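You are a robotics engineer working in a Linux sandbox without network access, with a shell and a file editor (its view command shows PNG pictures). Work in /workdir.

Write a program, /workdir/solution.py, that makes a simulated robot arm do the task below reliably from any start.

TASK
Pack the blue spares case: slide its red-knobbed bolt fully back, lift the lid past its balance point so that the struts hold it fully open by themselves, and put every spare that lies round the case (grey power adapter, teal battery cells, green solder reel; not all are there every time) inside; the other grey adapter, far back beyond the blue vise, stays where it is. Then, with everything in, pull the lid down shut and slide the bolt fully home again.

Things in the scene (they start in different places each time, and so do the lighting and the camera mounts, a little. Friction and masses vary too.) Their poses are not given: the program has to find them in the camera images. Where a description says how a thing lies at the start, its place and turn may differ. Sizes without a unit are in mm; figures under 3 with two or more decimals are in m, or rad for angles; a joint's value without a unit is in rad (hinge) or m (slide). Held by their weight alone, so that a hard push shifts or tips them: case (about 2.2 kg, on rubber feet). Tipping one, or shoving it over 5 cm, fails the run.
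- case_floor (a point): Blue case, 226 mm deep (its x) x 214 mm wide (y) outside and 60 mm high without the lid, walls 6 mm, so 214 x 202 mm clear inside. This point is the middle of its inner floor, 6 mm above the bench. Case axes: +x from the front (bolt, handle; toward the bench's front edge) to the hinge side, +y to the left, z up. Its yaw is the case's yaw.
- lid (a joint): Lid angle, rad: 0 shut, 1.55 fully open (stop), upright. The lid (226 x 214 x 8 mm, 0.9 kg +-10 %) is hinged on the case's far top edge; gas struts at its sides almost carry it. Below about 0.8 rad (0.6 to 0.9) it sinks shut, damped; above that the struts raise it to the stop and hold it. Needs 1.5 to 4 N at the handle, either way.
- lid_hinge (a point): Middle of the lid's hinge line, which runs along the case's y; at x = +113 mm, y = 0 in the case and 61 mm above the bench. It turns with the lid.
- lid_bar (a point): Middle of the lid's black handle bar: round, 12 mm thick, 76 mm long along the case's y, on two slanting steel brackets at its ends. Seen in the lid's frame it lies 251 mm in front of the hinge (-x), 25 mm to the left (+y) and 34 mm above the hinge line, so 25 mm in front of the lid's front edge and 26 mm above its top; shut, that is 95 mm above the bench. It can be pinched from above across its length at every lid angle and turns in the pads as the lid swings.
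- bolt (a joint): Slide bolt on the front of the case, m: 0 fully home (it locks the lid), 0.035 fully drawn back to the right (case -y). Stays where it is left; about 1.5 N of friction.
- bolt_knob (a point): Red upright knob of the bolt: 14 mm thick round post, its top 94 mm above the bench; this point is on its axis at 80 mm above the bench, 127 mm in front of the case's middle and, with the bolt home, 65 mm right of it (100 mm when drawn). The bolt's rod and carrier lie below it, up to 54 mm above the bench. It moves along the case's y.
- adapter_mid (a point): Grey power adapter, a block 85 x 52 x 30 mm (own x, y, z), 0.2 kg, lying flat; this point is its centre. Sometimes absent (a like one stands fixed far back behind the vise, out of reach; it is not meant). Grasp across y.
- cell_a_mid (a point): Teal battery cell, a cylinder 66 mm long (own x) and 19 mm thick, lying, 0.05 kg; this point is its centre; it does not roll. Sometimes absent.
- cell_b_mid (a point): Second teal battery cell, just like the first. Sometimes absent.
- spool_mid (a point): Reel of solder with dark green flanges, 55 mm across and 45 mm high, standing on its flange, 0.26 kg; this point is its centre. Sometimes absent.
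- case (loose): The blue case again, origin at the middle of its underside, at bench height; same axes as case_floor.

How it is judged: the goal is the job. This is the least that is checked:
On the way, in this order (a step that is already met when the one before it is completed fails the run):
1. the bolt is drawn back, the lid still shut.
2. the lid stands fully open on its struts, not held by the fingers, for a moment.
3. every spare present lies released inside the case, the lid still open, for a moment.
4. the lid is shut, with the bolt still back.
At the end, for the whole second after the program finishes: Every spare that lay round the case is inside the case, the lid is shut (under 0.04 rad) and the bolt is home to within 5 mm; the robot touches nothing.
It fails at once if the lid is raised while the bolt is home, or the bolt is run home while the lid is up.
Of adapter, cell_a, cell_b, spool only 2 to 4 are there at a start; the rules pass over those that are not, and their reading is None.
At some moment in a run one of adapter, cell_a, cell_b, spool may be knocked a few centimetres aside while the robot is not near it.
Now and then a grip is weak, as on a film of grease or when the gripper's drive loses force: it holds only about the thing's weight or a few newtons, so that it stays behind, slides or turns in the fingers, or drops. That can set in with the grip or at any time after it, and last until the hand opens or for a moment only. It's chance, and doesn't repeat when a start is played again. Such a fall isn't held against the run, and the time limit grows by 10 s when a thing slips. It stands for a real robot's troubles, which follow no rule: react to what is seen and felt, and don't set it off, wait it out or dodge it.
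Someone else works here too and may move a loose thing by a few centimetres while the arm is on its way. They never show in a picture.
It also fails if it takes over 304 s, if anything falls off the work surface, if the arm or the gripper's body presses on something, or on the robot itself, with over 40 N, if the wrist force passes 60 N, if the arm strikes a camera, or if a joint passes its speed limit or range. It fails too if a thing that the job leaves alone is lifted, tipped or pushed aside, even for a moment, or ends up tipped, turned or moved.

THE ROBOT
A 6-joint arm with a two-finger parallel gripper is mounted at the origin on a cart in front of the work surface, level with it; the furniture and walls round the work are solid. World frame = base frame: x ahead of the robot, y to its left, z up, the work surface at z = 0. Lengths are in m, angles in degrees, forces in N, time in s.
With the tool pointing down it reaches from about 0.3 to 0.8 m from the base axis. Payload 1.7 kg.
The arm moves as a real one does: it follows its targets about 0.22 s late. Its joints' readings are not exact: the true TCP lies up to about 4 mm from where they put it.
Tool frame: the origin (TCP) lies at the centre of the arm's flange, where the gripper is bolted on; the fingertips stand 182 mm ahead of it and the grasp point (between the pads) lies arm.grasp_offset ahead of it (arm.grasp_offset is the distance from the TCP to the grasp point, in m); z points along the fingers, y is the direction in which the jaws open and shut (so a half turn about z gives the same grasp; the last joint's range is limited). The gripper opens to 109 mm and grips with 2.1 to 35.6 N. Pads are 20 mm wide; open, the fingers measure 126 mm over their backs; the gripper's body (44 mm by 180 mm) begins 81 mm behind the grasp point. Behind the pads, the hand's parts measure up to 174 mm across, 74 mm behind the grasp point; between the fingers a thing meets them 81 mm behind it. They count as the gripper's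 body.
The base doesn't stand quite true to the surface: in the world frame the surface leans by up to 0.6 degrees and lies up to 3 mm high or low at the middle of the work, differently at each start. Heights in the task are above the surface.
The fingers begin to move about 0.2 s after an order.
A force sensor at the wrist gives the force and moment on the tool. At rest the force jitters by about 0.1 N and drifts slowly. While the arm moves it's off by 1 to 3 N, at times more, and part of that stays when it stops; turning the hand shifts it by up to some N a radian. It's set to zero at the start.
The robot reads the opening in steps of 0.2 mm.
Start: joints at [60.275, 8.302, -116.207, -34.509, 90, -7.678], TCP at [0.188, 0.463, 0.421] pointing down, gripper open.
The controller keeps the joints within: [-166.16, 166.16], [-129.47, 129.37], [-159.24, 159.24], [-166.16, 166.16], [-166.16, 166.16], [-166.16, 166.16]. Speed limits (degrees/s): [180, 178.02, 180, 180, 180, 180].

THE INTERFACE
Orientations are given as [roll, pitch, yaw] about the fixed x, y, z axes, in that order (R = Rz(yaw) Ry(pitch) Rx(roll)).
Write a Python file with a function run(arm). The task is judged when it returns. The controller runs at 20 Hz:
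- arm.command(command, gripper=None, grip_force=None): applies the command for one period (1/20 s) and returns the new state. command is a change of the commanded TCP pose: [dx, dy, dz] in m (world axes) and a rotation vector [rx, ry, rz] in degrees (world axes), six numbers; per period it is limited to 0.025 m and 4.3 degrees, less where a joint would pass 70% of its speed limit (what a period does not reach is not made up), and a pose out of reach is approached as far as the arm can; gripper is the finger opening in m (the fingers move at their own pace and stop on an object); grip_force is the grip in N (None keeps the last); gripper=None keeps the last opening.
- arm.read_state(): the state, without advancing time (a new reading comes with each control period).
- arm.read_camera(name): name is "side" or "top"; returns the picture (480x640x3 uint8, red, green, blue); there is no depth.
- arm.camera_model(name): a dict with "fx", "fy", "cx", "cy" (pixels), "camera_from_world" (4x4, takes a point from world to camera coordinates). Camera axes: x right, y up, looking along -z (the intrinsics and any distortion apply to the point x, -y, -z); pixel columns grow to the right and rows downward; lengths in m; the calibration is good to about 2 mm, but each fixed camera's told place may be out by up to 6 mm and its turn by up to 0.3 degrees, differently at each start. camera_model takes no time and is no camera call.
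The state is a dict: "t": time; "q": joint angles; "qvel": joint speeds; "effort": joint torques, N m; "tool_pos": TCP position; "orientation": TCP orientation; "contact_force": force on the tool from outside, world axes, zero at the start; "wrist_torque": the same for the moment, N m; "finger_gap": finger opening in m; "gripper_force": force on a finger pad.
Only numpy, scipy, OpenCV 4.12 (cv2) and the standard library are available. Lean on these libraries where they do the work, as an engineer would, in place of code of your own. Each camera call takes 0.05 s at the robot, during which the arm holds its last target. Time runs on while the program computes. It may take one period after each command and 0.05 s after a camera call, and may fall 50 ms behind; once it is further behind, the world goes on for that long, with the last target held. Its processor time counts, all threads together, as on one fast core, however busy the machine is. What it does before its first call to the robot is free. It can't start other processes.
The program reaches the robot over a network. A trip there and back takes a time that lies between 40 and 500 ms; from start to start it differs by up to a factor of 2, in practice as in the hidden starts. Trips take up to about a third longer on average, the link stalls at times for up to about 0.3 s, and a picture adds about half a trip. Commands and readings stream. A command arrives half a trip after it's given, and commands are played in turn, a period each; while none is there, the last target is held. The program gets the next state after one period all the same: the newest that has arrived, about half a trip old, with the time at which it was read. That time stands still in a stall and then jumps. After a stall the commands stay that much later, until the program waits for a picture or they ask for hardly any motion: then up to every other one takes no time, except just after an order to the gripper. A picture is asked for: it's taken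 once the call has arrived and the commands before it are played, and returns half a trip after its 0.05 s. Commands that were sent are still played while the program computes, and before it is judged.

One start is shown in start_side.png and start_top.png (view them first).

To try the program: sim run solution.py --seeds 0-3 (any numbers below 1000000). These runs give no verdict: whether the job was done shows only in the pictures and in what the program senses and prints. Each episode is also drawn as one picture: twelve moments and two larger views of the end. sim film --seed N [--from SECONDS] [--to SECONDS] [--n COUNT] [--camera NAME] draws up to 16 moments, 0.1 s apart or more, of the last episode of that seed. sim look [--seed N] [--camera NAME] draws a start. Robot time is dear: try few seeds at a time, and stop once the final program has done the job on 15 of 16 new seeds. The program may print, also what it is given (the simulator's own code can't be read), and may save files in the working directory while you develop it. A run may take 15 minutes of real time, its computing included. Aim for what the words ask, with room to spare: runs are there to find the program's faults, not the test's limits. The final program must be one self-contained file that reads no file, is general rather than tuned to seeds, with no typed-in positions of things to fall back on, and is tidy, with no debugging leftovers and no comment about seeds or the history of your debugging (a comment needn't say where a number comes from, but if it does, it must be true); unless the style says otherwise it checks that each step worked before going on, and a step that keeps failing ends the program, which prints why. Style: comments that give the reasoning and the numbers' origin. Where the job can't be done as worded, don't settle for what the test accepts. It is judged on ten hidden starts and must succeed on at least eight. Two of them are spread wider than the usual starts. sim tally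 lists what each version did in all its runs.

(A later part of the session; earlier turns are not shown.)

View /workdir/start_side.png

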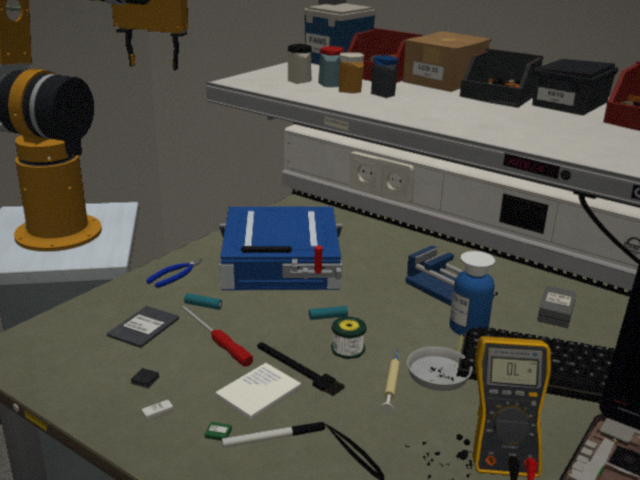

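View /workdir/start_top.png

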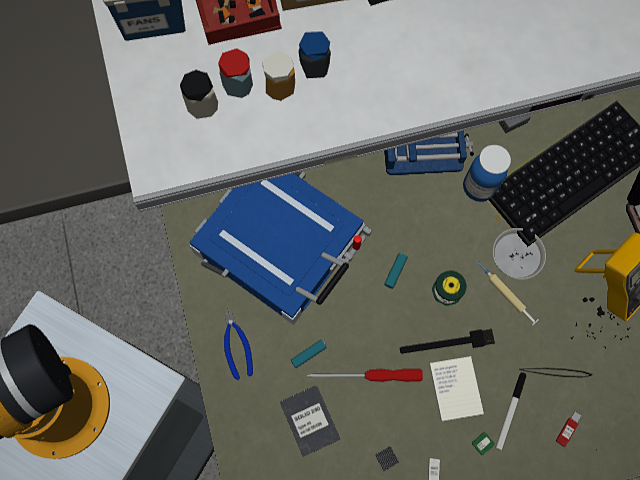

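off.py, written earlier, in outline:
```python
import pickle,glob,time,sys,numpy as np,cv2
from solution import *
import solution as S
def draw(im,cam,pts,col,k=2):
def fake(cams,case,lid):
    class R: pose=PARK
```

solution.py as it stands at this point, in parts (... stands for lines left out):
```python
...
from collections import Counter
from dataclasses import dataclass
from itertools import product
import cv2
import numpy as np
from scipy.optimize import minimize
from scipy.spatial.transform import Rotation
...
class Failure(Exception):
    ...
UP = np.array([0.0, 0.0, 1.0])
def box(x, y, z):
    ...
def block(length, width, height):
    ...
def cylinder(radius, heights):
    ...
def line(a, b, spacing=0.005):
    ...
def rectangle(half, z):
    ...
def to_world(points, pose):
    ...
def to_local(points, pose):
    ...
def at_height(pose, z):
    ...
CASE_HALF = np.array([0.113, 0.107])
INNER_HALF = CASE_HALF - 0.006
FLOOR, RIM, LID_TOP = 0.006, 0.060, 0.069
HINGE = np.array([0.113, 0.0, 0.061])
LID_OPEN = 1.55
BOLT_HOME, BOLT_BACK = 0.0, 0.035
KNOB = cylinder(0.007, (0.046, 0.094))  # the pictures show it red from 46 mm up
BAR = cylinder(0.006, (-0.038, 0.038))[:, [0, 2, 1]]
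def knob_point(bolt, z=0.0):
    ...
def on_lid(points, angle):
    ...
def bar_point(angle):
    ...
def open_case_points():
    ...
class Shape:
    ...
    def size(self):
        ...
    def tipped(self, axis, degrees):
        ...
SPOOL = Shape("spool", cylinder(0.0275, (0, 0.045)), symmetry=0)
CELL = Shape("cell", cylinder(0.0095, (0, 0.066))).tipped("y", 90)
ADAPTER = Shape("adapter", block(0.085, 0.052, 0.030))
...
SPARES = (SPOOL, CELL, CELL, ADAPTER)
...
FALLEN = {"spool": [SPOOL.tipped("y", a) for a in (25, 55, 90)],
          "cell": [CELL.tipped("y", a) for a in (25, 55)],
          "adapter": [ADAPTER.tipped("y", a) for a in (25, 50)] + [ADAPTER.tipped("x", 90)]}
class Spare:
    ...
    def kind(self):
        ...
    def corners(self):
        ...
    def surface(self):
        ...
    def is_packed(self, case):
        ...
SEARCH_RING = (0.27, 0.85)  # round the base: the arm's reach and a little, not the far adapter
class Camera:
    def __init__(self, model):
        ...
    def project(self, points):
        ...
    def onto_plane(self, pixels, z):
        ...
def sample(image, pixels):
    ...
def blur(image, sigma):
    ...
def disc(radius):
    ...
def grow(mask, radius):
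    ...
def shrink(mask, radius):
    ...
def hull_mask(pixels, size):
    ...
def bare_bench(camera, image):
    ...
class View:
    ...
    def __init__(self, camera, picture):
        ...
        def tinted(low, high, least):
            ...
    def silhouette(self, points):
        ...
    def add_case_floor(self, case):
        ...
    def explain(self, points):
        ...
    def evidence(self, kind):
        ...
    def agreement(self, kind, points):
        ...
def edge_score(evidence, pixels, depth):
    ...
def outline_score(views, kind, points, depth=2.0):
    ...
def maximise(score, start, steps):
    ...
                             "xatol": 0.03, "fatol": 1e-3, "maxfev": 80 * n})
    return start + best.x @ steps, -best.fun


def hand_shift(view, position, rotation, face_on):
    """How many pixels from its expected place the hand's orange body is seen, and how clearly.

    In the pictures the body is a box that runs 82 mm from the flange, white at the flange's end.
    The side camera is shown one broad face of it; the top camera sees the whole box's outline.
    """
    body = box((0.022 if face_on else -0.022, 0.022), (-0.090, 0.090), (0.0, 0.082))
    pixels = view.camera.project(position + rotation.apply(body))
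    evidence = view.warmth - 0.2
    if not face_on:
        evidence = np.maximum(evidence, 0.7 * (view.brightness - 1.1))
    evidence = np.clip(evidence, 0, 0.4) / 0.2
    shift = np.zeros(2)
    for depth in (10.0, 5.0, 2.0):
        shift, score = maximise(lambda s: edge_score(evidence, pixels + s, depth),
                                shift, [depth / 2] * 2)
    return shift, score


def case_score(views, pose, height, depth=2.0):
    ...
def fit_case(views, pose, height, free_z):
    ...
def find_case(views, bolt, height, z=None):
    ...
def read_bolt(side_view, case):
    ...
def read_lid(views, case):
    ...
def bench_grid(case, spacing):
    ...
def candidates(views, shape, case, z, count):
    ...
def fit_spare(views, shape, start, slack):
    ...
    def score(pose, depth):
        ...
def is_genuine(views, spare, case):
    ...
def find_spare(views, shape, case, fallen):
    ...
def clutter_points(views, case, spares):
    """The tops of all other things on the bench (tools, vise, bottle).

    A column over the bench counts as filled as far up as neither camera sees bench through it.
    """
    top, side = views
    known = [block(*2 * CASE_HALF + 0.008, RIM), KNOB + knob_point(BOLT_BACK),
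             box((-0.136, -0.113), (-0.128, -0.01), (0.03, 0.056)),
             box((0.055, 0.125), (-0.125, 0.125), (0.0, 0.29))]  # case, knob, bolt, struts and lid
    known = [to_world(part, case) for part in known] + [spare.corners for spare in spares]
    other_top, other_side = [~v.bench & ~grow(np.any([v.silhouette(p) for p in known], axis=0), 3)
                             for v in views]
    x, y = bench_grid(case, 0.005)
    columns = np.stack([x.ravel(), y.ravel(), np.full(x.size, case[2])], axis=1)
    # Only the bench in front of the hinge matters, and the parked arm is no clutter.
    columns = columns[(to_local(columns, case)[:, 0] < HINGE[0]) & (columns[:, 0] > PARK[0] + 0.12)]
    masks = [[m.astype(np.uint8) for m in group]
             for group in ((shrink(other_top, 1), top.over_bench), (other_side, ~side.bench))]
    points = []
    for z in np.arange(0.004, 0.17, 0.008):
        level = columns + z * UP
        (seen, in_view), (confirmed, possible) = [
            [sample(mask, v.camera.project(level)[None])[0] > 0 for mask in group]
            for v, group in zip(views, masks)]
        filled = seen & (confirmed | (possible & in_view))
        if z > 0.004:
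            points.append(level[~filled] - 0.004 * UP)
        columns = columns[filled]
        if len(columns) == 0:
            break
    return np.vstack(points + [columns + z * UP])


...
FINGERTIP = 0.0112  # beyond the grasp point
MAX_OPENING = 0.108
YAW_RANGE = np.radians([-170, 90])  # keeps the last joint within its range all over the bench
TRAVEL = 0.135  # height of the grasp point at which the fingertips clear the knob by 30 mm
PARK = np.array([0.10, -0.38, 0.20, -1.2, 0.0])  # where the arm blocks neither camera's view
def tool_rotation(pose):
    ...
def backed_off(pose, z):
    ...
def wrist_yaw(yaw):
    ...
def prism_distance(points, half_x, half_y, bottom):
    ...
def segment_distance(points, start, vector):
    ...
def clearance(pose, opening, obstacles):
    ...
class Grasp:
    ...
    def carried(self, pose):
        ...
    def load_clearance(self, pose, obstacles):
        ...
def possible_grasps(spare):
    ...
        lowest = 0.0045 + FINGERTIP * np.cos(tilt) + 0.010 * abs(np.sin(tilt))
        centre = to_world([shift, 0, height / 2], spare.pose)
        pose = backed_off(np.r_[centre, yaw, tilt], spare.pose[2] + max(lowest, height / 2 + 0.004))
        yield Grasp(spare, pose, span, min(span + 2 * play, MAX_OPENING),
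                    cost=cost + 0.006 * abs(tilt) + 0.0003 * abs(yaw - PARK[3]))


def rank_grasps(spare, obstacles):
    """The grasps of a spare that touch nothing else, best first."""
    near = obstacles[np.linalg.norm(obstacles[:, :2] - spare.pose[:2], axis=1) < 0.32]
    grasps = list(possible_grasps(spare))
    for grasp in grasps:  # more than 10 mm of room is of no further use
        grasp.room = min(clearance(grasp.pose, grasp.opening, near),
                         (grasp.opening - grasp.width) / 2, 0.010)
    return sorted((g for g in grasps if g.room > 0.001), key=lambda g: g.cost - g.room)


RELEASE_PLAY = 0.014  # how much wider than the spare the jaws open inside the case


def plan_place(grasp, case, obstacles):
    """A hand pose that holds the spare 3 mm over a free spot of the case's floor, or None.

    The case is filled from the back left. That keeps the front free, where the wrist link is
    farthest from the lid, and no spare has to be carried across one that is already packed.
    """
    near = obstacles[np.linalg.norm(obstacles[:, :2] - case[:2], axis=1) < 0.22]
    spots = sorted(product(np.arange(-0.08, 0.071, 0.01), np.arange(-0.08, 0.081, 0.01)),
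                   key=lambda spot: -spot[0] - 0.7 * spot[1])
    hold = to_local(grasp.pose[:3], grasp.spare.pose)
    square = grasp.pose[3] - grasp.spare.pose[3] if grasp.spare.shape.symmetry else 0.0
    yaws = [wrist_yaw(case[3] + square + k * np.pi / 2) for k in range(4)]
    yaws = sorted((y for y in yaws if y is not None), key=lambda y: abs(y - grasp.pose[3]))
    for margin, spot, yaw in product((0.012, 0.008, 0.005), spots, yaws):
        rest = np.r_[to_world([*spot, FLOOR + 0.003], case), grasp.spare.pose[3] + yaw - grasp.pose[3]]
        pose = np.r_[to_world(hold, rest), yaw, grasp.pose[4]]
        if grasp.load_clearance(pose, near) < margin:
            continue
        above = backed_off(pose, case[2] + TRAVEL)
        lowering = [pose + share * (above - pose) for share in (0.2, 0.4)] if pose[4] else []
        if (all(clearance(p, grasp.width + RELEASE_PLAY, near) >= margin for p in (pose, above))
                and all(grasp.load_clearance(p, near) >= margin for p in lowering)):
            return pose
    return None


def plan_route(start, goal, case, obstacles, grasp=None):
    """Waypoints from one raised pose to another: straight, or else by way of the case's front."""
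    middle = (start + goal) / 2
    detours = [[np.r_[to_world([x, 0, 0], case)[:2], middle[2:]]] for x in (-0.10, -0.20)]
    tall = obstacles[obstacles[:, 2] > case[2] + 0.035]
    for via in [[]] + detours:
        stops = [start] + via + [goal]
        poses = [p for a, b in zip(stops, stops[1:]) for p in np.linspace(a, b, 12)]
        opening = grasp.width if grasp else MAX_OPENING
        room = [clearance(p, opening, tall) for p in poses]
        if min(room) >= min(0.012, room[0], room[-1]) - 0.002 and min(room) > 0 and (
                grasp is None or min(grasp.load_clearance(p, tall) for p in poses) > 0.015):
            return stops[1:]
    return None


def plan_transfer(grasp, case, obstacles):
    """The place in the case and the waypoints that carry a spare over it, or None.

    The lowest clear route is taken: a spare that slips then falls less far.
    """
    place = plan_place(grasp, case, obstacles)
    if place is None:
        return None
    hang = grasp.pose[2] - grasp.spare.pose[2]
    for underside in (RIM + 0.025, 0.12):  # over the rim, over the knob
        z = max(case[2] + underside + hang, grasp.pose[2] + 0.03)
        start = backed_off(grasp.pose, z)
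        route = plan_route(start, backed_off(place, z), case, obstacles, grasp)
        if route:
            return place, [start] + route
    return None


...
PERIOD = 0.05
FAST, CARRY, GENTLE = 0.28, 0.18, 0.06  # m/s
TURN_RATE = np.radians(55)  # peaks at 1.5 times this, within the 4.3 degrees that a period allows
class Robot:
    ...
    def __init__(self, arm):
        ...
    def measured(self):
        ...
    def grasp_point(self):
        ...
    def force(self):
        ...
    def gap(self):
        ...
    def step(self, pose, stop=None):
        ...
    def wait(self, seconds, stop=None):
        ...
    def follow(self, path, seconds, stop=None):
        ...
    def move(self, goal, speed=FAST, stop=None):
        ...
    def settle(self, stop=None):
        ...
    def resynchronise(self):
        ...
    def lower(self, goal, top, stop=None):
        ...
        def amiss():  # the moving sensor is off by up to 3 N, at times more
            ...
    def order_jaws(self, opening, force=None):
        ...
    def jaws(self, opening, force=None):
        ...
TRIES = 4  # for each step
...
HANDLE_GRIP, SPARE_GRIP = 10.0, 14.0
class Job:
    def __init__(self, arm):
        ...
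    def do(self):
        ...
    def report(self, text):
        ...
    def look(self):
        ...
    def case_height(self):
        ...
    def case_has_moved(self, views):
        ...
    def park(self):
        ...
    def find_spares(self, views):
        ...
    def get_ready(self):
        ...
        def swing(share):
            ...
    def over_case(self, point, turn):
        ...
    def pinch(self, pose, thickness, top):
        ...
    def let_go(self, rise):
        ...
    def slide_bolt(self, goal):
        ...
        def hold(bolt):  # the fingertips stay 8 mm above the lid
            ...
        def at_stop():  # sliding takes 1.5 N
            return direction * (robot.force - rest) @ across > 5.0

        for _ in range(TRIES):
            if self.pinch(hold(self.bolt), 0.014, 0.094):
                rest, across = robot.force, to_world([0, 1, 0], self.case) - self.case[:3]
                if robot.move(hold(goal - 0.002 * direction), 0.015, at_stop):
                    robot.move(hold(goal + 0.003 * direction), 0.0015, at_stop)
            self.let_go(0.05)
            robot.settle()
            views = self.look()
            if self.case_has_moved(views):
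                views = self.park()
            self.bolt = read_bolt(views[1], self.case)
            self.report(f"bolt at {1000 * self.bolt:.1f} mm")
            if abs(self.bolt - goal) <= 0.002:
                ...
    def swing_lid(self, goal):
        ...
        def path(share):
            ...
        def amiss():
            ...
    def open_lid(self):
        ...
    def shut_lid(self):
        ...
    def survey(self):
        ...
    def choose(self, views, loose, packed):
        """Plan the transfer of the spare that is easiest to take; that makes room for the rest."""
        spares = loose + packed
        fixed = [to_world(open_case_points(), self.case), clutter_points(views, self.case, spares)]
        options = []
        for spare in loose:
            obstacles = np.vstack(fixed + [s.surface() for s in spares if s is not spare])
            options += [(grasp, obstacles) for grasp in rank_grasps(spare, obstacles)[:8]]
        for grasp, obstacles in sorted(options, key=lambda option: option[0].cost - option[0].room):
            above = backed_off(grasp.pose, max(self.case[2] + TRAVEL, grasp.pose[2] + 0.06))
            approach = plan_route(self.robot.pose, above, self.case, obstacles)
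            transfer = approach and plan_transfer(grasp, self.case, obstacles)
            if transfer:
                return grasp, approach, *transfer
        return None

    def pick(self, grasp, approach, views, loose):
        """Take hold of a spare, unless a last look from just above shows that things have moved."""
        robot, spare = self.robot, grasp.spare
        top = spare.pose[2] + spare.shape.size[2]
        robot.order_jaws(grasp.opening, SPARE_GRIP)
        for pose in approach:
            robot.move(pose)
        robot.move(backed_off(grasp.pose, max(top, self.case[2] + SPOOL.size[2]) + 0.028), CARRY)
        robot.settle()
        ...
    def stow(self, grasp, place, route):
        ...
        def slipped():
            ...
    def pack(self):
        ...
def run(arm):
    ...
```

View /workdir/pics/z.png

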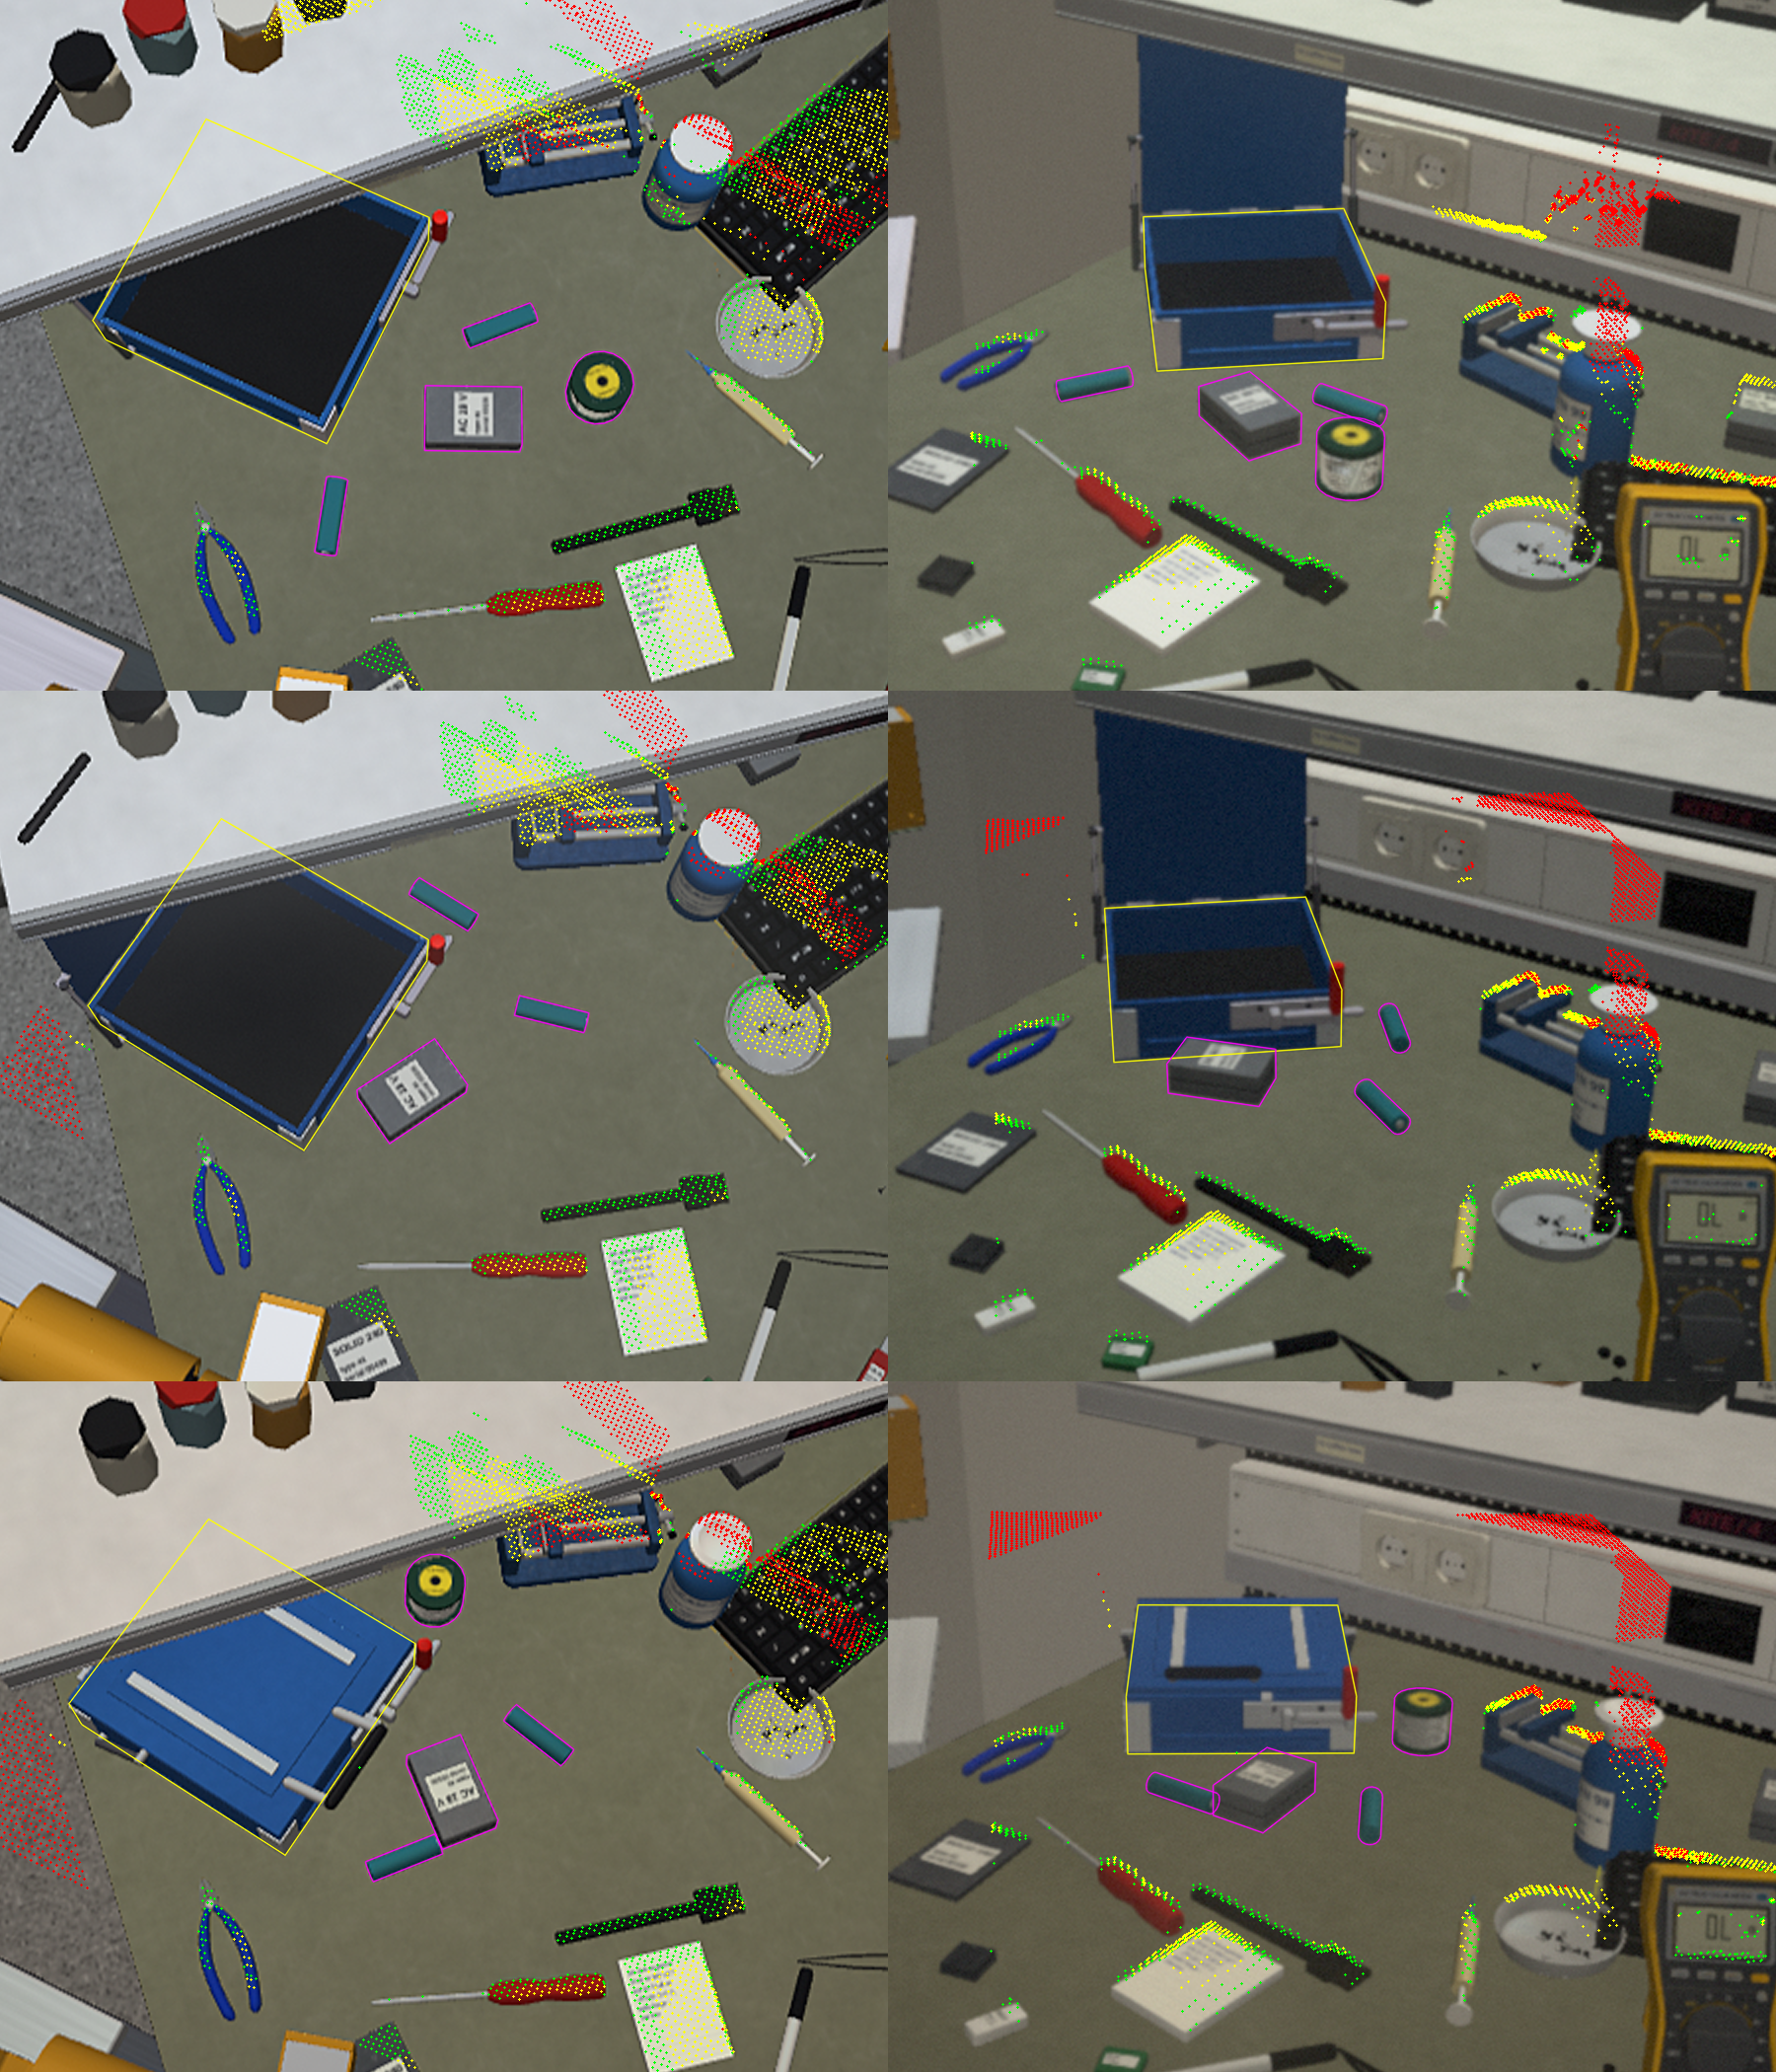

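```bash
cd /workdir; python3 - <<'E'
s=open('solution.py').read()
s=s.replace('''    columns = columns[(to_local(columns, case)[:, 0] < HINGE[0]) & (columns[:, 0] > PARK[0] + 0.12)]
''','''    on_bench = sample(shrink(side.over_bench, 3).astype(np.uint8), side.camera.project(columns)[None])
    columns = columns[(on_bench[0] > 0) & (to_local(columns, case)[:, 0] < HINGE[0])
                      & (columns[:, 0] > PARK[0] + 0.12)]
''')
s=s.replace("(-0.090, 0.090), (0.0, 0.082))","(-0.090, 0.090), (-0.001, 0.081))").replace("is a box that runs 82 mm from the flange, white at the flange's end.","is a box, 82 mm long from the flange and white at that end.")
s=s.replace("if abs(self.bolt - goal) <= 0.002:","if abs(self.bolt - goal) <= 0.003:  # the reading is good to 2 mm")
open('solution.py','w').write(s)
E
cat > stress.py <<'E'
from off import *
o=pickle.load(open('data/cal432355.pkl','rb'));cams=[Camera(m) for m in o['M']]
sh=[[hand_shift(View(c,p),s['tool_pos'],Rotation.from_euler('xyz',s['orientation'],degrees=True),i)[0] for i,(c,p) in enumerate(zip(cams,P))] for s,P in o['cal'][2:]]
for c,s in zip(cams,np.median(sh,0)): c.centre+=s
V=[View(c,p) for c,p in zip(cams,o['first'])];c0=find_case(V,0,LID_TOP);j=fake(cams,c0,LID_OPEN)
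V=[View(c,p) for c,p in zip(cams,o['pics'][-1])];cl=clutter_points(V,c0,j.find_spares(V));cl[:,2]-=c0[2]
S.clutter_points=lambda *a:cl
rng=np.random.default_rng(int(sys.argv[1]));bad=0;T=[];rooms=[]
for n in range(int(sys.argv[2])):
    case=np.array([rng.uniform(.41,.53),rng.uniform(-.19,-.085),0,np.radians(rng.uniform(74,104))]);j=fake(cams,case,LID_OPEN);loose=[]
    fixed=np.vstack([to_world(open_case_points(),case),cl])
    for sh in SPARES:
        while 1:
            s=Spare(sh,np.array([rng.uniform(.27,.66),rng.uniform(-.48,-.2),0,rng.uniform(0,np.pi)]));l=to_local(s.pose[:3],case)
            if (abs(l[:2])<CASE_HALF).all() or l[0]>-.03 or l[1]>.19: continue
            ob=np.vstack([fixed]+[t.surface() for t in loose])
            if prism_distance(to_local(ob,s.pose),*sh.size[:2]/2,0)>float(sys.argv[3]): break
        loose.append(s)
    packed=[]
    while loose:
        t=time.process_time();r=j.choose(None,loose,packed);T.append(time.process_time()-t)
        if r is None:
            bad+=1
            for s in loose:
                ob=np.vstack([fixed]+[t.surface() for t in loose+packed if t is not s]);G=rank_grasps(s,ob)
                print(n,'FAIL',case[:2],round(np.degrees(case[3])),s.kind,to_local(s.pose[:3],case)[:2],s.pose[:2],round(np.degrees(s.pose[3]-case[3])),'grasps',len(G),G and (plan_place(G[0],case,ob) is not None,plan_route(PARK,backed_off(G[0].pose,TRAVEL),case,ob) is not None),[(p.kind,to_local(p.pose[:3],case)[:2]) for p in packed])
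            break
        g=r[0];rooms.append(g.room);loose.remove(g.spare);p=g.carried(r[2]);p.pose[2]-=.003;packed.append(p)
print('bad',bad,'time',np.percentile(T,[50,90,100]),'room',np.percentile(rooms,[0,5,10,50]))
E
for s in 1 2 3 4; do python3 stress.py $s 20 0.008 > st$s.txt & done; wait; cat st?.txt
```

```text
1 FAIL [ 0.4344 -0.1625] 97 cell [-0.1377 -0.1963] [ 0.645  -0.2771] 1 grasps 26 (False, True) [('adapter', array([-0.03,  0.04])), ('spool', array([-0.07, -0.04])), ('cell', array([-0.01, -0.03]))]
3 FAIL [ 0.5256 -0.1742] 88 adapter [-0.2341 -0.1392] [ 0.6585 -0.4119] -42 grasps 12 (False, True) [('cell', array([0.02, 0.05])), ('spool', array([-0.02, -0.  ])), ('cell', array([-0.08,  0.03]))]
4 FAIL [ 0.4188 -0.1629] 97 adapter [-0.2606 -0.0105] [ 0.4605 -0.4204] -73 grasps 105 (False, True) [('spool', array([-0.03,  0.05])), ('cell', array([-0.06, -0.01])), ('cell', array([-0.03, -0.06]))]
7 FAIL [ 0.4827 -0.1054] 93 adapter [-0.2237  0.1641] [ 0.3302 -0.3371] -67 grasps 100 (False, True) [('cell', array([0.02, 0.05])), ('spool', array([-0.02, -0.  ])), ('cell', array([-0.06,  0.06]))]
10 FAIL [ 0.5236 -0.1219] 92 cell [-0.2747  0.1569] [ 0.3742 -0.4007] 57 grasps 75 (False, True) [('spool', array([0.02, 0.04])), ('adapter', array([-0.02, -0.04])), ('cell', array([-0.05,  0.05]))]
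16 FAIL [ 0.4349 -0.131 ] 97 cell [-0.2625 -0.0933] [ 0.561  -0.3795] -82 grasps 105 (False, True) [('adapter', array([-0.02,  0.04])), ('spool', array([-0.06, -0.04])), ('cell', array([ 0.04, -0.03]))]
bad 6 time [0.3356 1.8369 4.3671] room [0.0021 0.007  0.0094 0.01  ]
0 FAIL [ 0.4414 -0.1587] 98 adapter [-0.3027 -0.0554] [ 0.5406 -0.45  ] -80 grasps 105 (False, True) [('spool', array([-0.03,  0.05])), ('cell', array([-0.06, -0.01])), ('cell', array([-0.07, -0.06]))]
1 FAIL [ 0.4342 -0.0971] 94 adapter [-0.3631 -0.131 ] [ 0.5927 -0.4491] -84 grasps 90 (False, True) [('spool', array([0.01, 0.04])), ('cell', array([-0.06,  0.05])), ('cell', array([-0.03, -0.02]))]
3 FAIL [ 0.5233 -0.1643] 93 adapter [-0.2503 -0.0114] [ 0.5488 -0.4135] -80 grasps 105 (False, True) [('cell', array([0.01, 0.05])), ('spool', array([-0.03, -0.01])), ('cell', array([-0.06,  0.06]))]
7 FAIL [ 0.4256 -0.1706] 97 adapter [-0.3153 -0.0493] [ 0.5153 -0.4769] -62 grasps 105 (False, True) [('spool', array([-0.03,  0.05])), ('cell', array([-0.06, -0.01])), ('cell', array([0.05, 0.06]))]
10 FAIL [ 0.4412 -0.1876] 94 adapter [-0.2549 -0.1422] [ 0.6019 -0.4312] 49 grasps 57 (False, True) [('spool', array([-0.02,  0.05])), ('cell', array([-0.06, -0.  ])), ('cell', array([-0.03, -0.06]))]
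11 FAIL [ 0.5297 -0.1861] 87 cell [-0.0466  0.1885] [ 0.3389 -0.2217] -14 grasps 99 (False, True) [('spool', array([0.01, 0.04])), ('cell', array([-0.06,  0.05])), ('adapter', array([-0.03, -0.04]))]
13 FAIL [ 0.4541 -0.1751] 102 adapter [-0.076   0.1612] [ 0.313  -0.2839] 33 grasps 50 (False, True) [('spool', array([-0.06,  0.04])), ('cell', array([0.01, 0.05])), ('cell', array([-0.07, -0.04]))]
14 FAIL [ 0.4354 -0.1783] 102 spool [-0.3018 -0.1246] [ 0.6177 -0.4492] 5 grasps 144 (False, True) [('cell', array([-0.06,  0.05])), ('cell', array([0.02, 0.06])), ('adapter', array([-0.04, -0.01]))]
18 FAIL [ 0.4433 -0.1201] 92 adapter [-0.2165 -0.093 ] [ 0.5454 -0.3324] -77 grasps 81 (False, True) [('spool', array([-0.  ,  0.06])), ('cell', array([-0.02, -0.01])), ('cell', array([-0.03, -0.06]))]
19 FAIL [ 0.4917 -0.0894] 96 adapter [-0.3719  0.0149] [ 0.5167 -0.4608] -6 grasps 60 (False, True) [('spool', array([-0.  ,  0.06])), ('cell', array([-0.02, -0.01])), ('cell', array([-0.02, -0.06]))]
bad 10 time [0.3496 2.3445 7.6678] room [0.0034 0.0075 0.0094 0.01  ]
2 FAIL [ 0.4572 -0.1534] 84 cell [-0.0728 -0.1902] [ 0.6394 -0.2442] 49 grasps 45 (False, True) [('spool', array([0.02, 0.04])), ('adapter', array([-0.02, -0.04])), ('cell', array([-0.05,  0.05]))]
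5 FAIL [ 0.4685 -0.1207] 96 adapter [-0.2021 -0.0362] [ 0.5243 -0.3183] 30 grasps 58 (False, True) [('spool', array([-0.  ,  0.05])), ('cell', array([-0.04, -0.01])), ('cell', array([ 0.01, -0.03]))]
6 FAIL [ 0.4714 -0.1547] 87 adapter [-0.2602 -0.0249] [ 0.4828 -0.4158] -53 grasps 105 (False, True) [('spool', array([-0.  ,  0.06])), ('cell', array([-0.01, -0.01])), ('cell', array([-0.07,  0.03]))]
7 FAIL [ 0.5292 -0.1889] 95 adapter [-0.2805  0.0431] [ 0.5093 -0.472 ] 56 grasps 75 (False, True) [('spool', array([-0.  ,  0.05])), ('cell', array([-0.04, -0.01])), ('cell', array([-0.06, -0.06]))]
8 FAIL [ 0.4599 -0.1642] 81 adapter [-0.2585 -0.2288] [ 0.6438 -0.4563] -68 grasps 43 (False, True) [('spool', array([0.02, 0.04])), ('cell', array([-0.05,  0.05])), ('cell', array([-0.  , -0.03]))]
9 FAIL [ 0.5011 -0.138 ] 87 adapter [-0.3006 -0.1307] [ 0.6146 -0.4455] -48 grasps 72 (False, True) [('cell', array([0.02, 0.05])), ('cell', array([ 0.01, -0.  ])), ('spool', array([-0.06,  0.04]))]
11 FAIL [ 0.4691 -0.1297] 84 adapter [-0.3188 -0.196 ] [ 0.633  -0.4661] 15 grasps 6 (False, True) [('spool', array([0.03, 0.04])), ('cell', array([-0.04,  0.05])), ('cell', array([ 0.01, -0.03]))]
13 FAIL [ 0.4295 -0.1786] 96 adapter [-0.2908 -0.0635] [ 0.5211 -0.4618] -94 grasps 60 (False, True) [('cell', array([-0.03,  0.05])), ('spool', array([-0.05, -0.01])), ('cell', array([ 0.01, -0.  ]))]
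15 FAIL [ 0.46   -0.1214] 99 adapter [-0.2012  0.0543] [ 0.437  -0.3285] -76 grasps 105 (False, True) [('spool', array([-0.01,  0.05])), ('cell', array([-0.05, -0.01])), ('cell', array([-0.06, -0.06]))]
19 FAIL [ 0.5144 -0.162 ] 93 adapter [-0.2466 -0.1144] [ 0.6429 -0.4016] 47 grasps 27 (False, True) [('spool', array([-0.  ,  0.06])), ('cell', array([-0.03, -0.01])), ('cell', array([-0.07,  0.03]))]
bad 10 time [0.3137 1.5665 2.7764] room [0.007 0.01  0.01  0.01 ]
0 FAIL [ 0.5232 -0.1363] 103 spool [-0.3006  0.0098] [ 0.5827 -0.4311] 54 grasps 252 (False, True) [('adapter', array([-0.03,  0.04])), ('cell', array([-0.05, -0.02])), ('cell', array([ 0.03, -0.06]))]
2 FAIL [ 0.47   -0.1273] 102 adapter [-0.1973 -0.081 ] [ 0.5904 -0.3033] -101 grasps 43 (False, True) [('spool', array([-0.01,  0.06])), ('cell', array([-0.06,  0.01])), ('cell', array([-0.06, -0.04]))]
3 FAIL [ 0.4443 -0.1373] 101 adapter [-0.1376  0.1706] [ 0.303  -0.3048] -97 grasps 57 (False, True) [('cell', array([-0.03,  0.05])), ('spool', array([-0.05, -0.01])), ('cell', array([0.05, 0.06]))]
4 FAIL [ 0.4913 -0.0852] 89 adapter [-0.1842 -0.0764] [ 0.5634 -0.2711] -66 grasps 53 (False, True) [('spool', array([0.03, 0.04])), ('cell', array([-0.04,  0.05])), ('cell', array([ 0.01, -0.03]))]
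5 FAIL [ 0.4847 -0.163 ] 101 adapter [-0.2697 -0.0556] [ 0.5903 -0.4173] -17 grasps 105 (False, True) [('spool', array([-0.03,  0.05])), ('cell', array([-0.06, -0.01])), ('cell', array([0.05, 0.06]))]
12 FAIL [ 0.4852 -0.1662] 101 adapter [-0.0312  0.1648] [ 0.3299 -0.2294] -1 grasps 60 (False, True) [('spool', array([-0.03,  0.05])), ('cell', array([-0.06, -0.01])), ('cell', array([-0.07, -0.06]))]
13 FAIL [ 0.4338 -0.105 ] 92 adapter [-0.355  -0.1913] [ 0.6345 -0.4547] -21 grasps 12 (False, True) [('spool', array([0.01, 0.04])), ('cell', array([-0.06,  0.05])), ('cell', array([-0.02, -0.03]))]
14 FAIL [ 0.4336 -0.1069] 89 adapter [-0.3505 -0.0459] [ 0.4765 -0.4578] -66 grasps 105 (False, True) [('spool', array([0.02, 0.04])), ('cell', array([-0.05,  0.05])), ('cell', array([-0.01, -0.03]))]
15 FAIL [ 0.4883 -0.1113] 93 cell [-0.2945  0.1154] [ 0.3859 -0.4106] -63 grasps 105 (False, True) [('spool', array([0.01, 0.04])), ('cell', array([-0.06,  0.05])), ('adapter', array([-0.03, -0.04]))]
16 FAIL [ 0.5038 -0.1783] 89 spool [-0.2903 -0.1426] [ 0.6438 -0.4698] 13 grasps 55 (False, True) [('adapter', array([-0.  ,  0.04])), ('cell', array([-0.03, -0.03])), ('cell', array([ 0.03, -0.06]))]
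17 FAIL [ 0.4866 -0.1179] 95 adapter [-0.2157  0.1788] [ 0.3278 -0.3487] -12 grasps 105 (False, True) [('spool', array([-0.  ,  0.05])), ('cell', array([-0.03, -0.02])), ('cell', array([-0.07,  0.06]))]
18 FAIL [ 0.4238 -0.1672] 96 adapter [-0.2695 -0.1955] [ 0.6452 -0.4159] 10 grasps 30 (False, True) [('spool', array([-0.02,  0.05])), ('cell', array([-0.06, -0.01])), ('cell', array([0.06, 0.06]))]
19 FAIL [ 0.462  -0.0888] 85 cell [-0.1903 -0.0596] [ 0.5045 -0.2836] 40 grasps 57 (False, True) [('spool', array([0.03, 0.04])), ('adapter', array([-0.01, -0.04])), ('cell', array([-0.04,  0.05]))]
bad 13 time [0.4129 2.2401 5.4398] room [0.007 0.01  0.01  0.01 ]
```

```bash
cd /workdir; python3 - <<'E'
s=open('solution.py').read()
a=s.index('RELEASE_PLAY = 0.014');b=s.index('def plan_route(')
s=s[:a]+'''RELEASE_PLAY = 0.014  # how much wider than the spare the jaws open inside the case
# Where each kind goes, in the case's x and y, lengthwise along x. The layout leaves room for the
# fingers beside each spare and shuns the back right, where the wrist link would meet the lid.
SLOTS = {"spool": [(-0.070, 0.044)], "adapter": [(-0.055, -0.044)],
         "cell": [(0.0, 0.062), (0.0, 0.020)]}


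def plan_place(grasp, case, obstacles, anywhere):
    """A hand pose that holds the spare 3 mm over a free spot of the case's floor, or None.

    The spot is the spare's own slot or, if anywhere is set, the free spot nearest to that.
    """
    spare = grasp.spare
    near = obstacles[np.linalg.norm(obstacles[:, :2] - case[:2], axis=1) < 0.22]
    spots = SLOTS[spare.kind]
    if anywhere:
        spots = sorted(product(np.arange(-0.072, 0.073, 0.012), repeat=2),
                       key=lambda spot: np.linalg.norm(np.subtract(spot, SLOTS[spare.kind][0])))
    hold = to_local(grasp.pose[:3], spare.pose)
    twist = grasp.pose[3] - spare.pose[3]
    turns = np.radians([0, 180, 90, 270] if anywhere else [0, 180])
    yaws = [wrist_yaw(case[3] + turn + twist * (spare.shape.symmetry > 0)) for turn in turns]
    for spot, yaw in product(spots, [yaw for yaw in yaws if yaw is not None]):
        rest = np.r_[to_world([*spot, FLOOR + 0.003], case), yaw - twist]
        pose = np.r_[to_world(hold, rest), yaw, grasp.pose[4]]
        if grasp.load_clearance(pose, near) > 0.005 and all(
                clearance(at_height(pose, pose[2] + rise), grasp.width + RELEASE_PLAY, near) > 0.006
                for rise in (0.0, 0.025, 0.05, 0.08)):
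            return pose
    return None


'''+s[b:]
s=s.replace('def plan_transfer(grasp, case, obstacles):','def plan_transfer(grasp, case, obstacles, anywhere):').replace('place = plan_place(grasp, case, obstacles)\n','place = plan_place(grasp, case, obstacles, anywhere)\n')
s=s.replace('plan_route(start, backed_off(place, z), case','plan_route(start, at_height(place, z), case')
a=s.index('        options = []\n');b=s.index('    def pick(')
s=s[:a]+'''        options = []
        for spare in loose:
            obstacles = np.vstack(fixed + [s.surface() for s in spares if s is not spare])
            options += [(grasp, obstacles) for grasp in clear_grasps(spare, obstacles)]
        # Cells go first if they can: their slots lie behind the others'.
        options.sort(key=lambda o: o[0].cost - o[0].room - 0.003 * (o[0].spare.kind == "cell"))
        for anywhere in (False, True):
            tried = Counter()
            for grasp, obstacles in options:
                style = (grasp.spare, grasp.width, grasp.pose[4])
                tried[style] += 1
                if anywhere and tried[style] > 2:  # the wide search is slow, and these are alike
                    continue
                above = backed_off(grasp.pose, max(self.case[2] + TRAVEL, grasp.pose[2] + 0.06))
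                transfer = plan_transfer(grasp, self.case, obstacles, anywhere)
                approach = transfer and plan_route(self.robot.pose, above, self.case, obstacles)
                if approach:
                    return grasp, approach, *transfer
        return None

'''+s[b:]
s=s.replace('''def rank_grasps(spare, obstacles):
    """The grasps of a spare that touch nothing else, best first."""''','''def clear_grasps(spare, obstacles):
    """The grasps of a spare that touch nothing else."""''').replace("return sorted((g for g in grasps if g.room > 0.001), key=lambda g: g.cost - g.room)","return [grasp for grasp in grasps if grasp.room > 0.0015]")
open('solution.py','w').write(s)
t=open('stress.py').read().replace('rank_grasps','clear_grasps').replace('plan_place(G[0],case,ob)','plan_place(G[0],case,ob,True)').replace("rooms.append(g.room)","rooms.append(g.room);tl[(g.spare.kind,round(abs(np.degrees(g.pose[4]))),round(g.width,3))]+=1").replace("rooms=[]","rooms=[];tl=Counter()")+"print(sorted(tl.items()))\n"
open('stress.py','w').write(t)
E
export OMP_NUM_THREADS=1 OPENBLAS_NUM_THREADS=1; for s in 1 2 3 4; do python3 stress.py $s 25 0.008 > st$s.txt & done; wait; cat st?.txt
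```

```text
bad 0 time [0.2468 0.3423 0.7565] room [0.002  0.0069 0.0077 0.01  ]
[(('adapter', 0, np.float64(0.052)), 19), (('adapter', 12, np.float64(0.052)), 5), (('adapter', 24, np.float64(0.052)), 1), (('cell', 0, np.float64(0.019)), 34), (('cell', 0, np.float64(0.066)), 2), (('cell', 12, np.float64(0.019)), 11), (('cell', 12, np.float64(0.066)), 1), (('cell', 24, np.float64(0.019)), 2), (('spool', 0, np.float64(0.055)), 24), (('spool', 12, np.float64(0.055)), 1)]
bad 0 time [0.2258 0.3    0.4302] room [0.0029 0.007  0.0089 0.01  ]
[(('adapter', 0, np.float64(0.052)), 18), (('adapter', 12, np.float64(0.052)), 6), (('adapter', 24, np.float64(0.052)), 1), (('cell', 0, np.float64(0.019)), 35), (('cell', 0, np.float64(0.066)), 1), (('cell', 12, np.float64(0.019)), 8), (('cell', 24, np.float64(0.019)), 5), (('cell', 24, np.float64(0.066)), 1), (('spool', 0, np.float64(0.055)), 22), (('spool', 12, np.float64(0.055)), 2), (('spool', 24, np.float64(0.055)), 1)]
bad 0 time [0.235  0.3378 0.6026] room [0.004 0.007 0.01  0.01 ]
[(('adapter', 0, np.float64(0.052)), 18), (('adapter', 0, np.float64(0.085)), 1), (('adapter', 12, np.float64(0.052)), 5), (('adapter', 24, np.float64(0.052)), 1), (('cell', 0, np.float64(0.019)), 40), (('cell', 0, np.float64(0.066)), 1), (('cell', 12, np.float64(0.019)), 5), (('cell', 24, np.float64(0.019)), 3), (('cell', 24, np.float64(0.066)), 1), (('spool', 0, np.float64(0.055)), 25)]
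bad 0 time [0.2247 0.2916 0.9539] room [0.0033 0.007  0.0094 0.01  ]
[(('adapter', 0, np.float64(0.052)), 15), (('adapter', 0, np.float64(0.085)), 1), (('adapter', 12, np.float64(0.052)), 7), (('adapter', 24, np.float64(0.052)), 2), (('cell', 0, np.float64(0.019)), 35), (('cell', 12, np.float64(0.019)), 10), (('cell', 12, np.float64(0.066)), 1), (('cell', 24, np.float64(0.019)), 4), (('spool', 0, np.float64(0.055)), 24), (('spool', 12, np.float64(0.055)), 1)]
```

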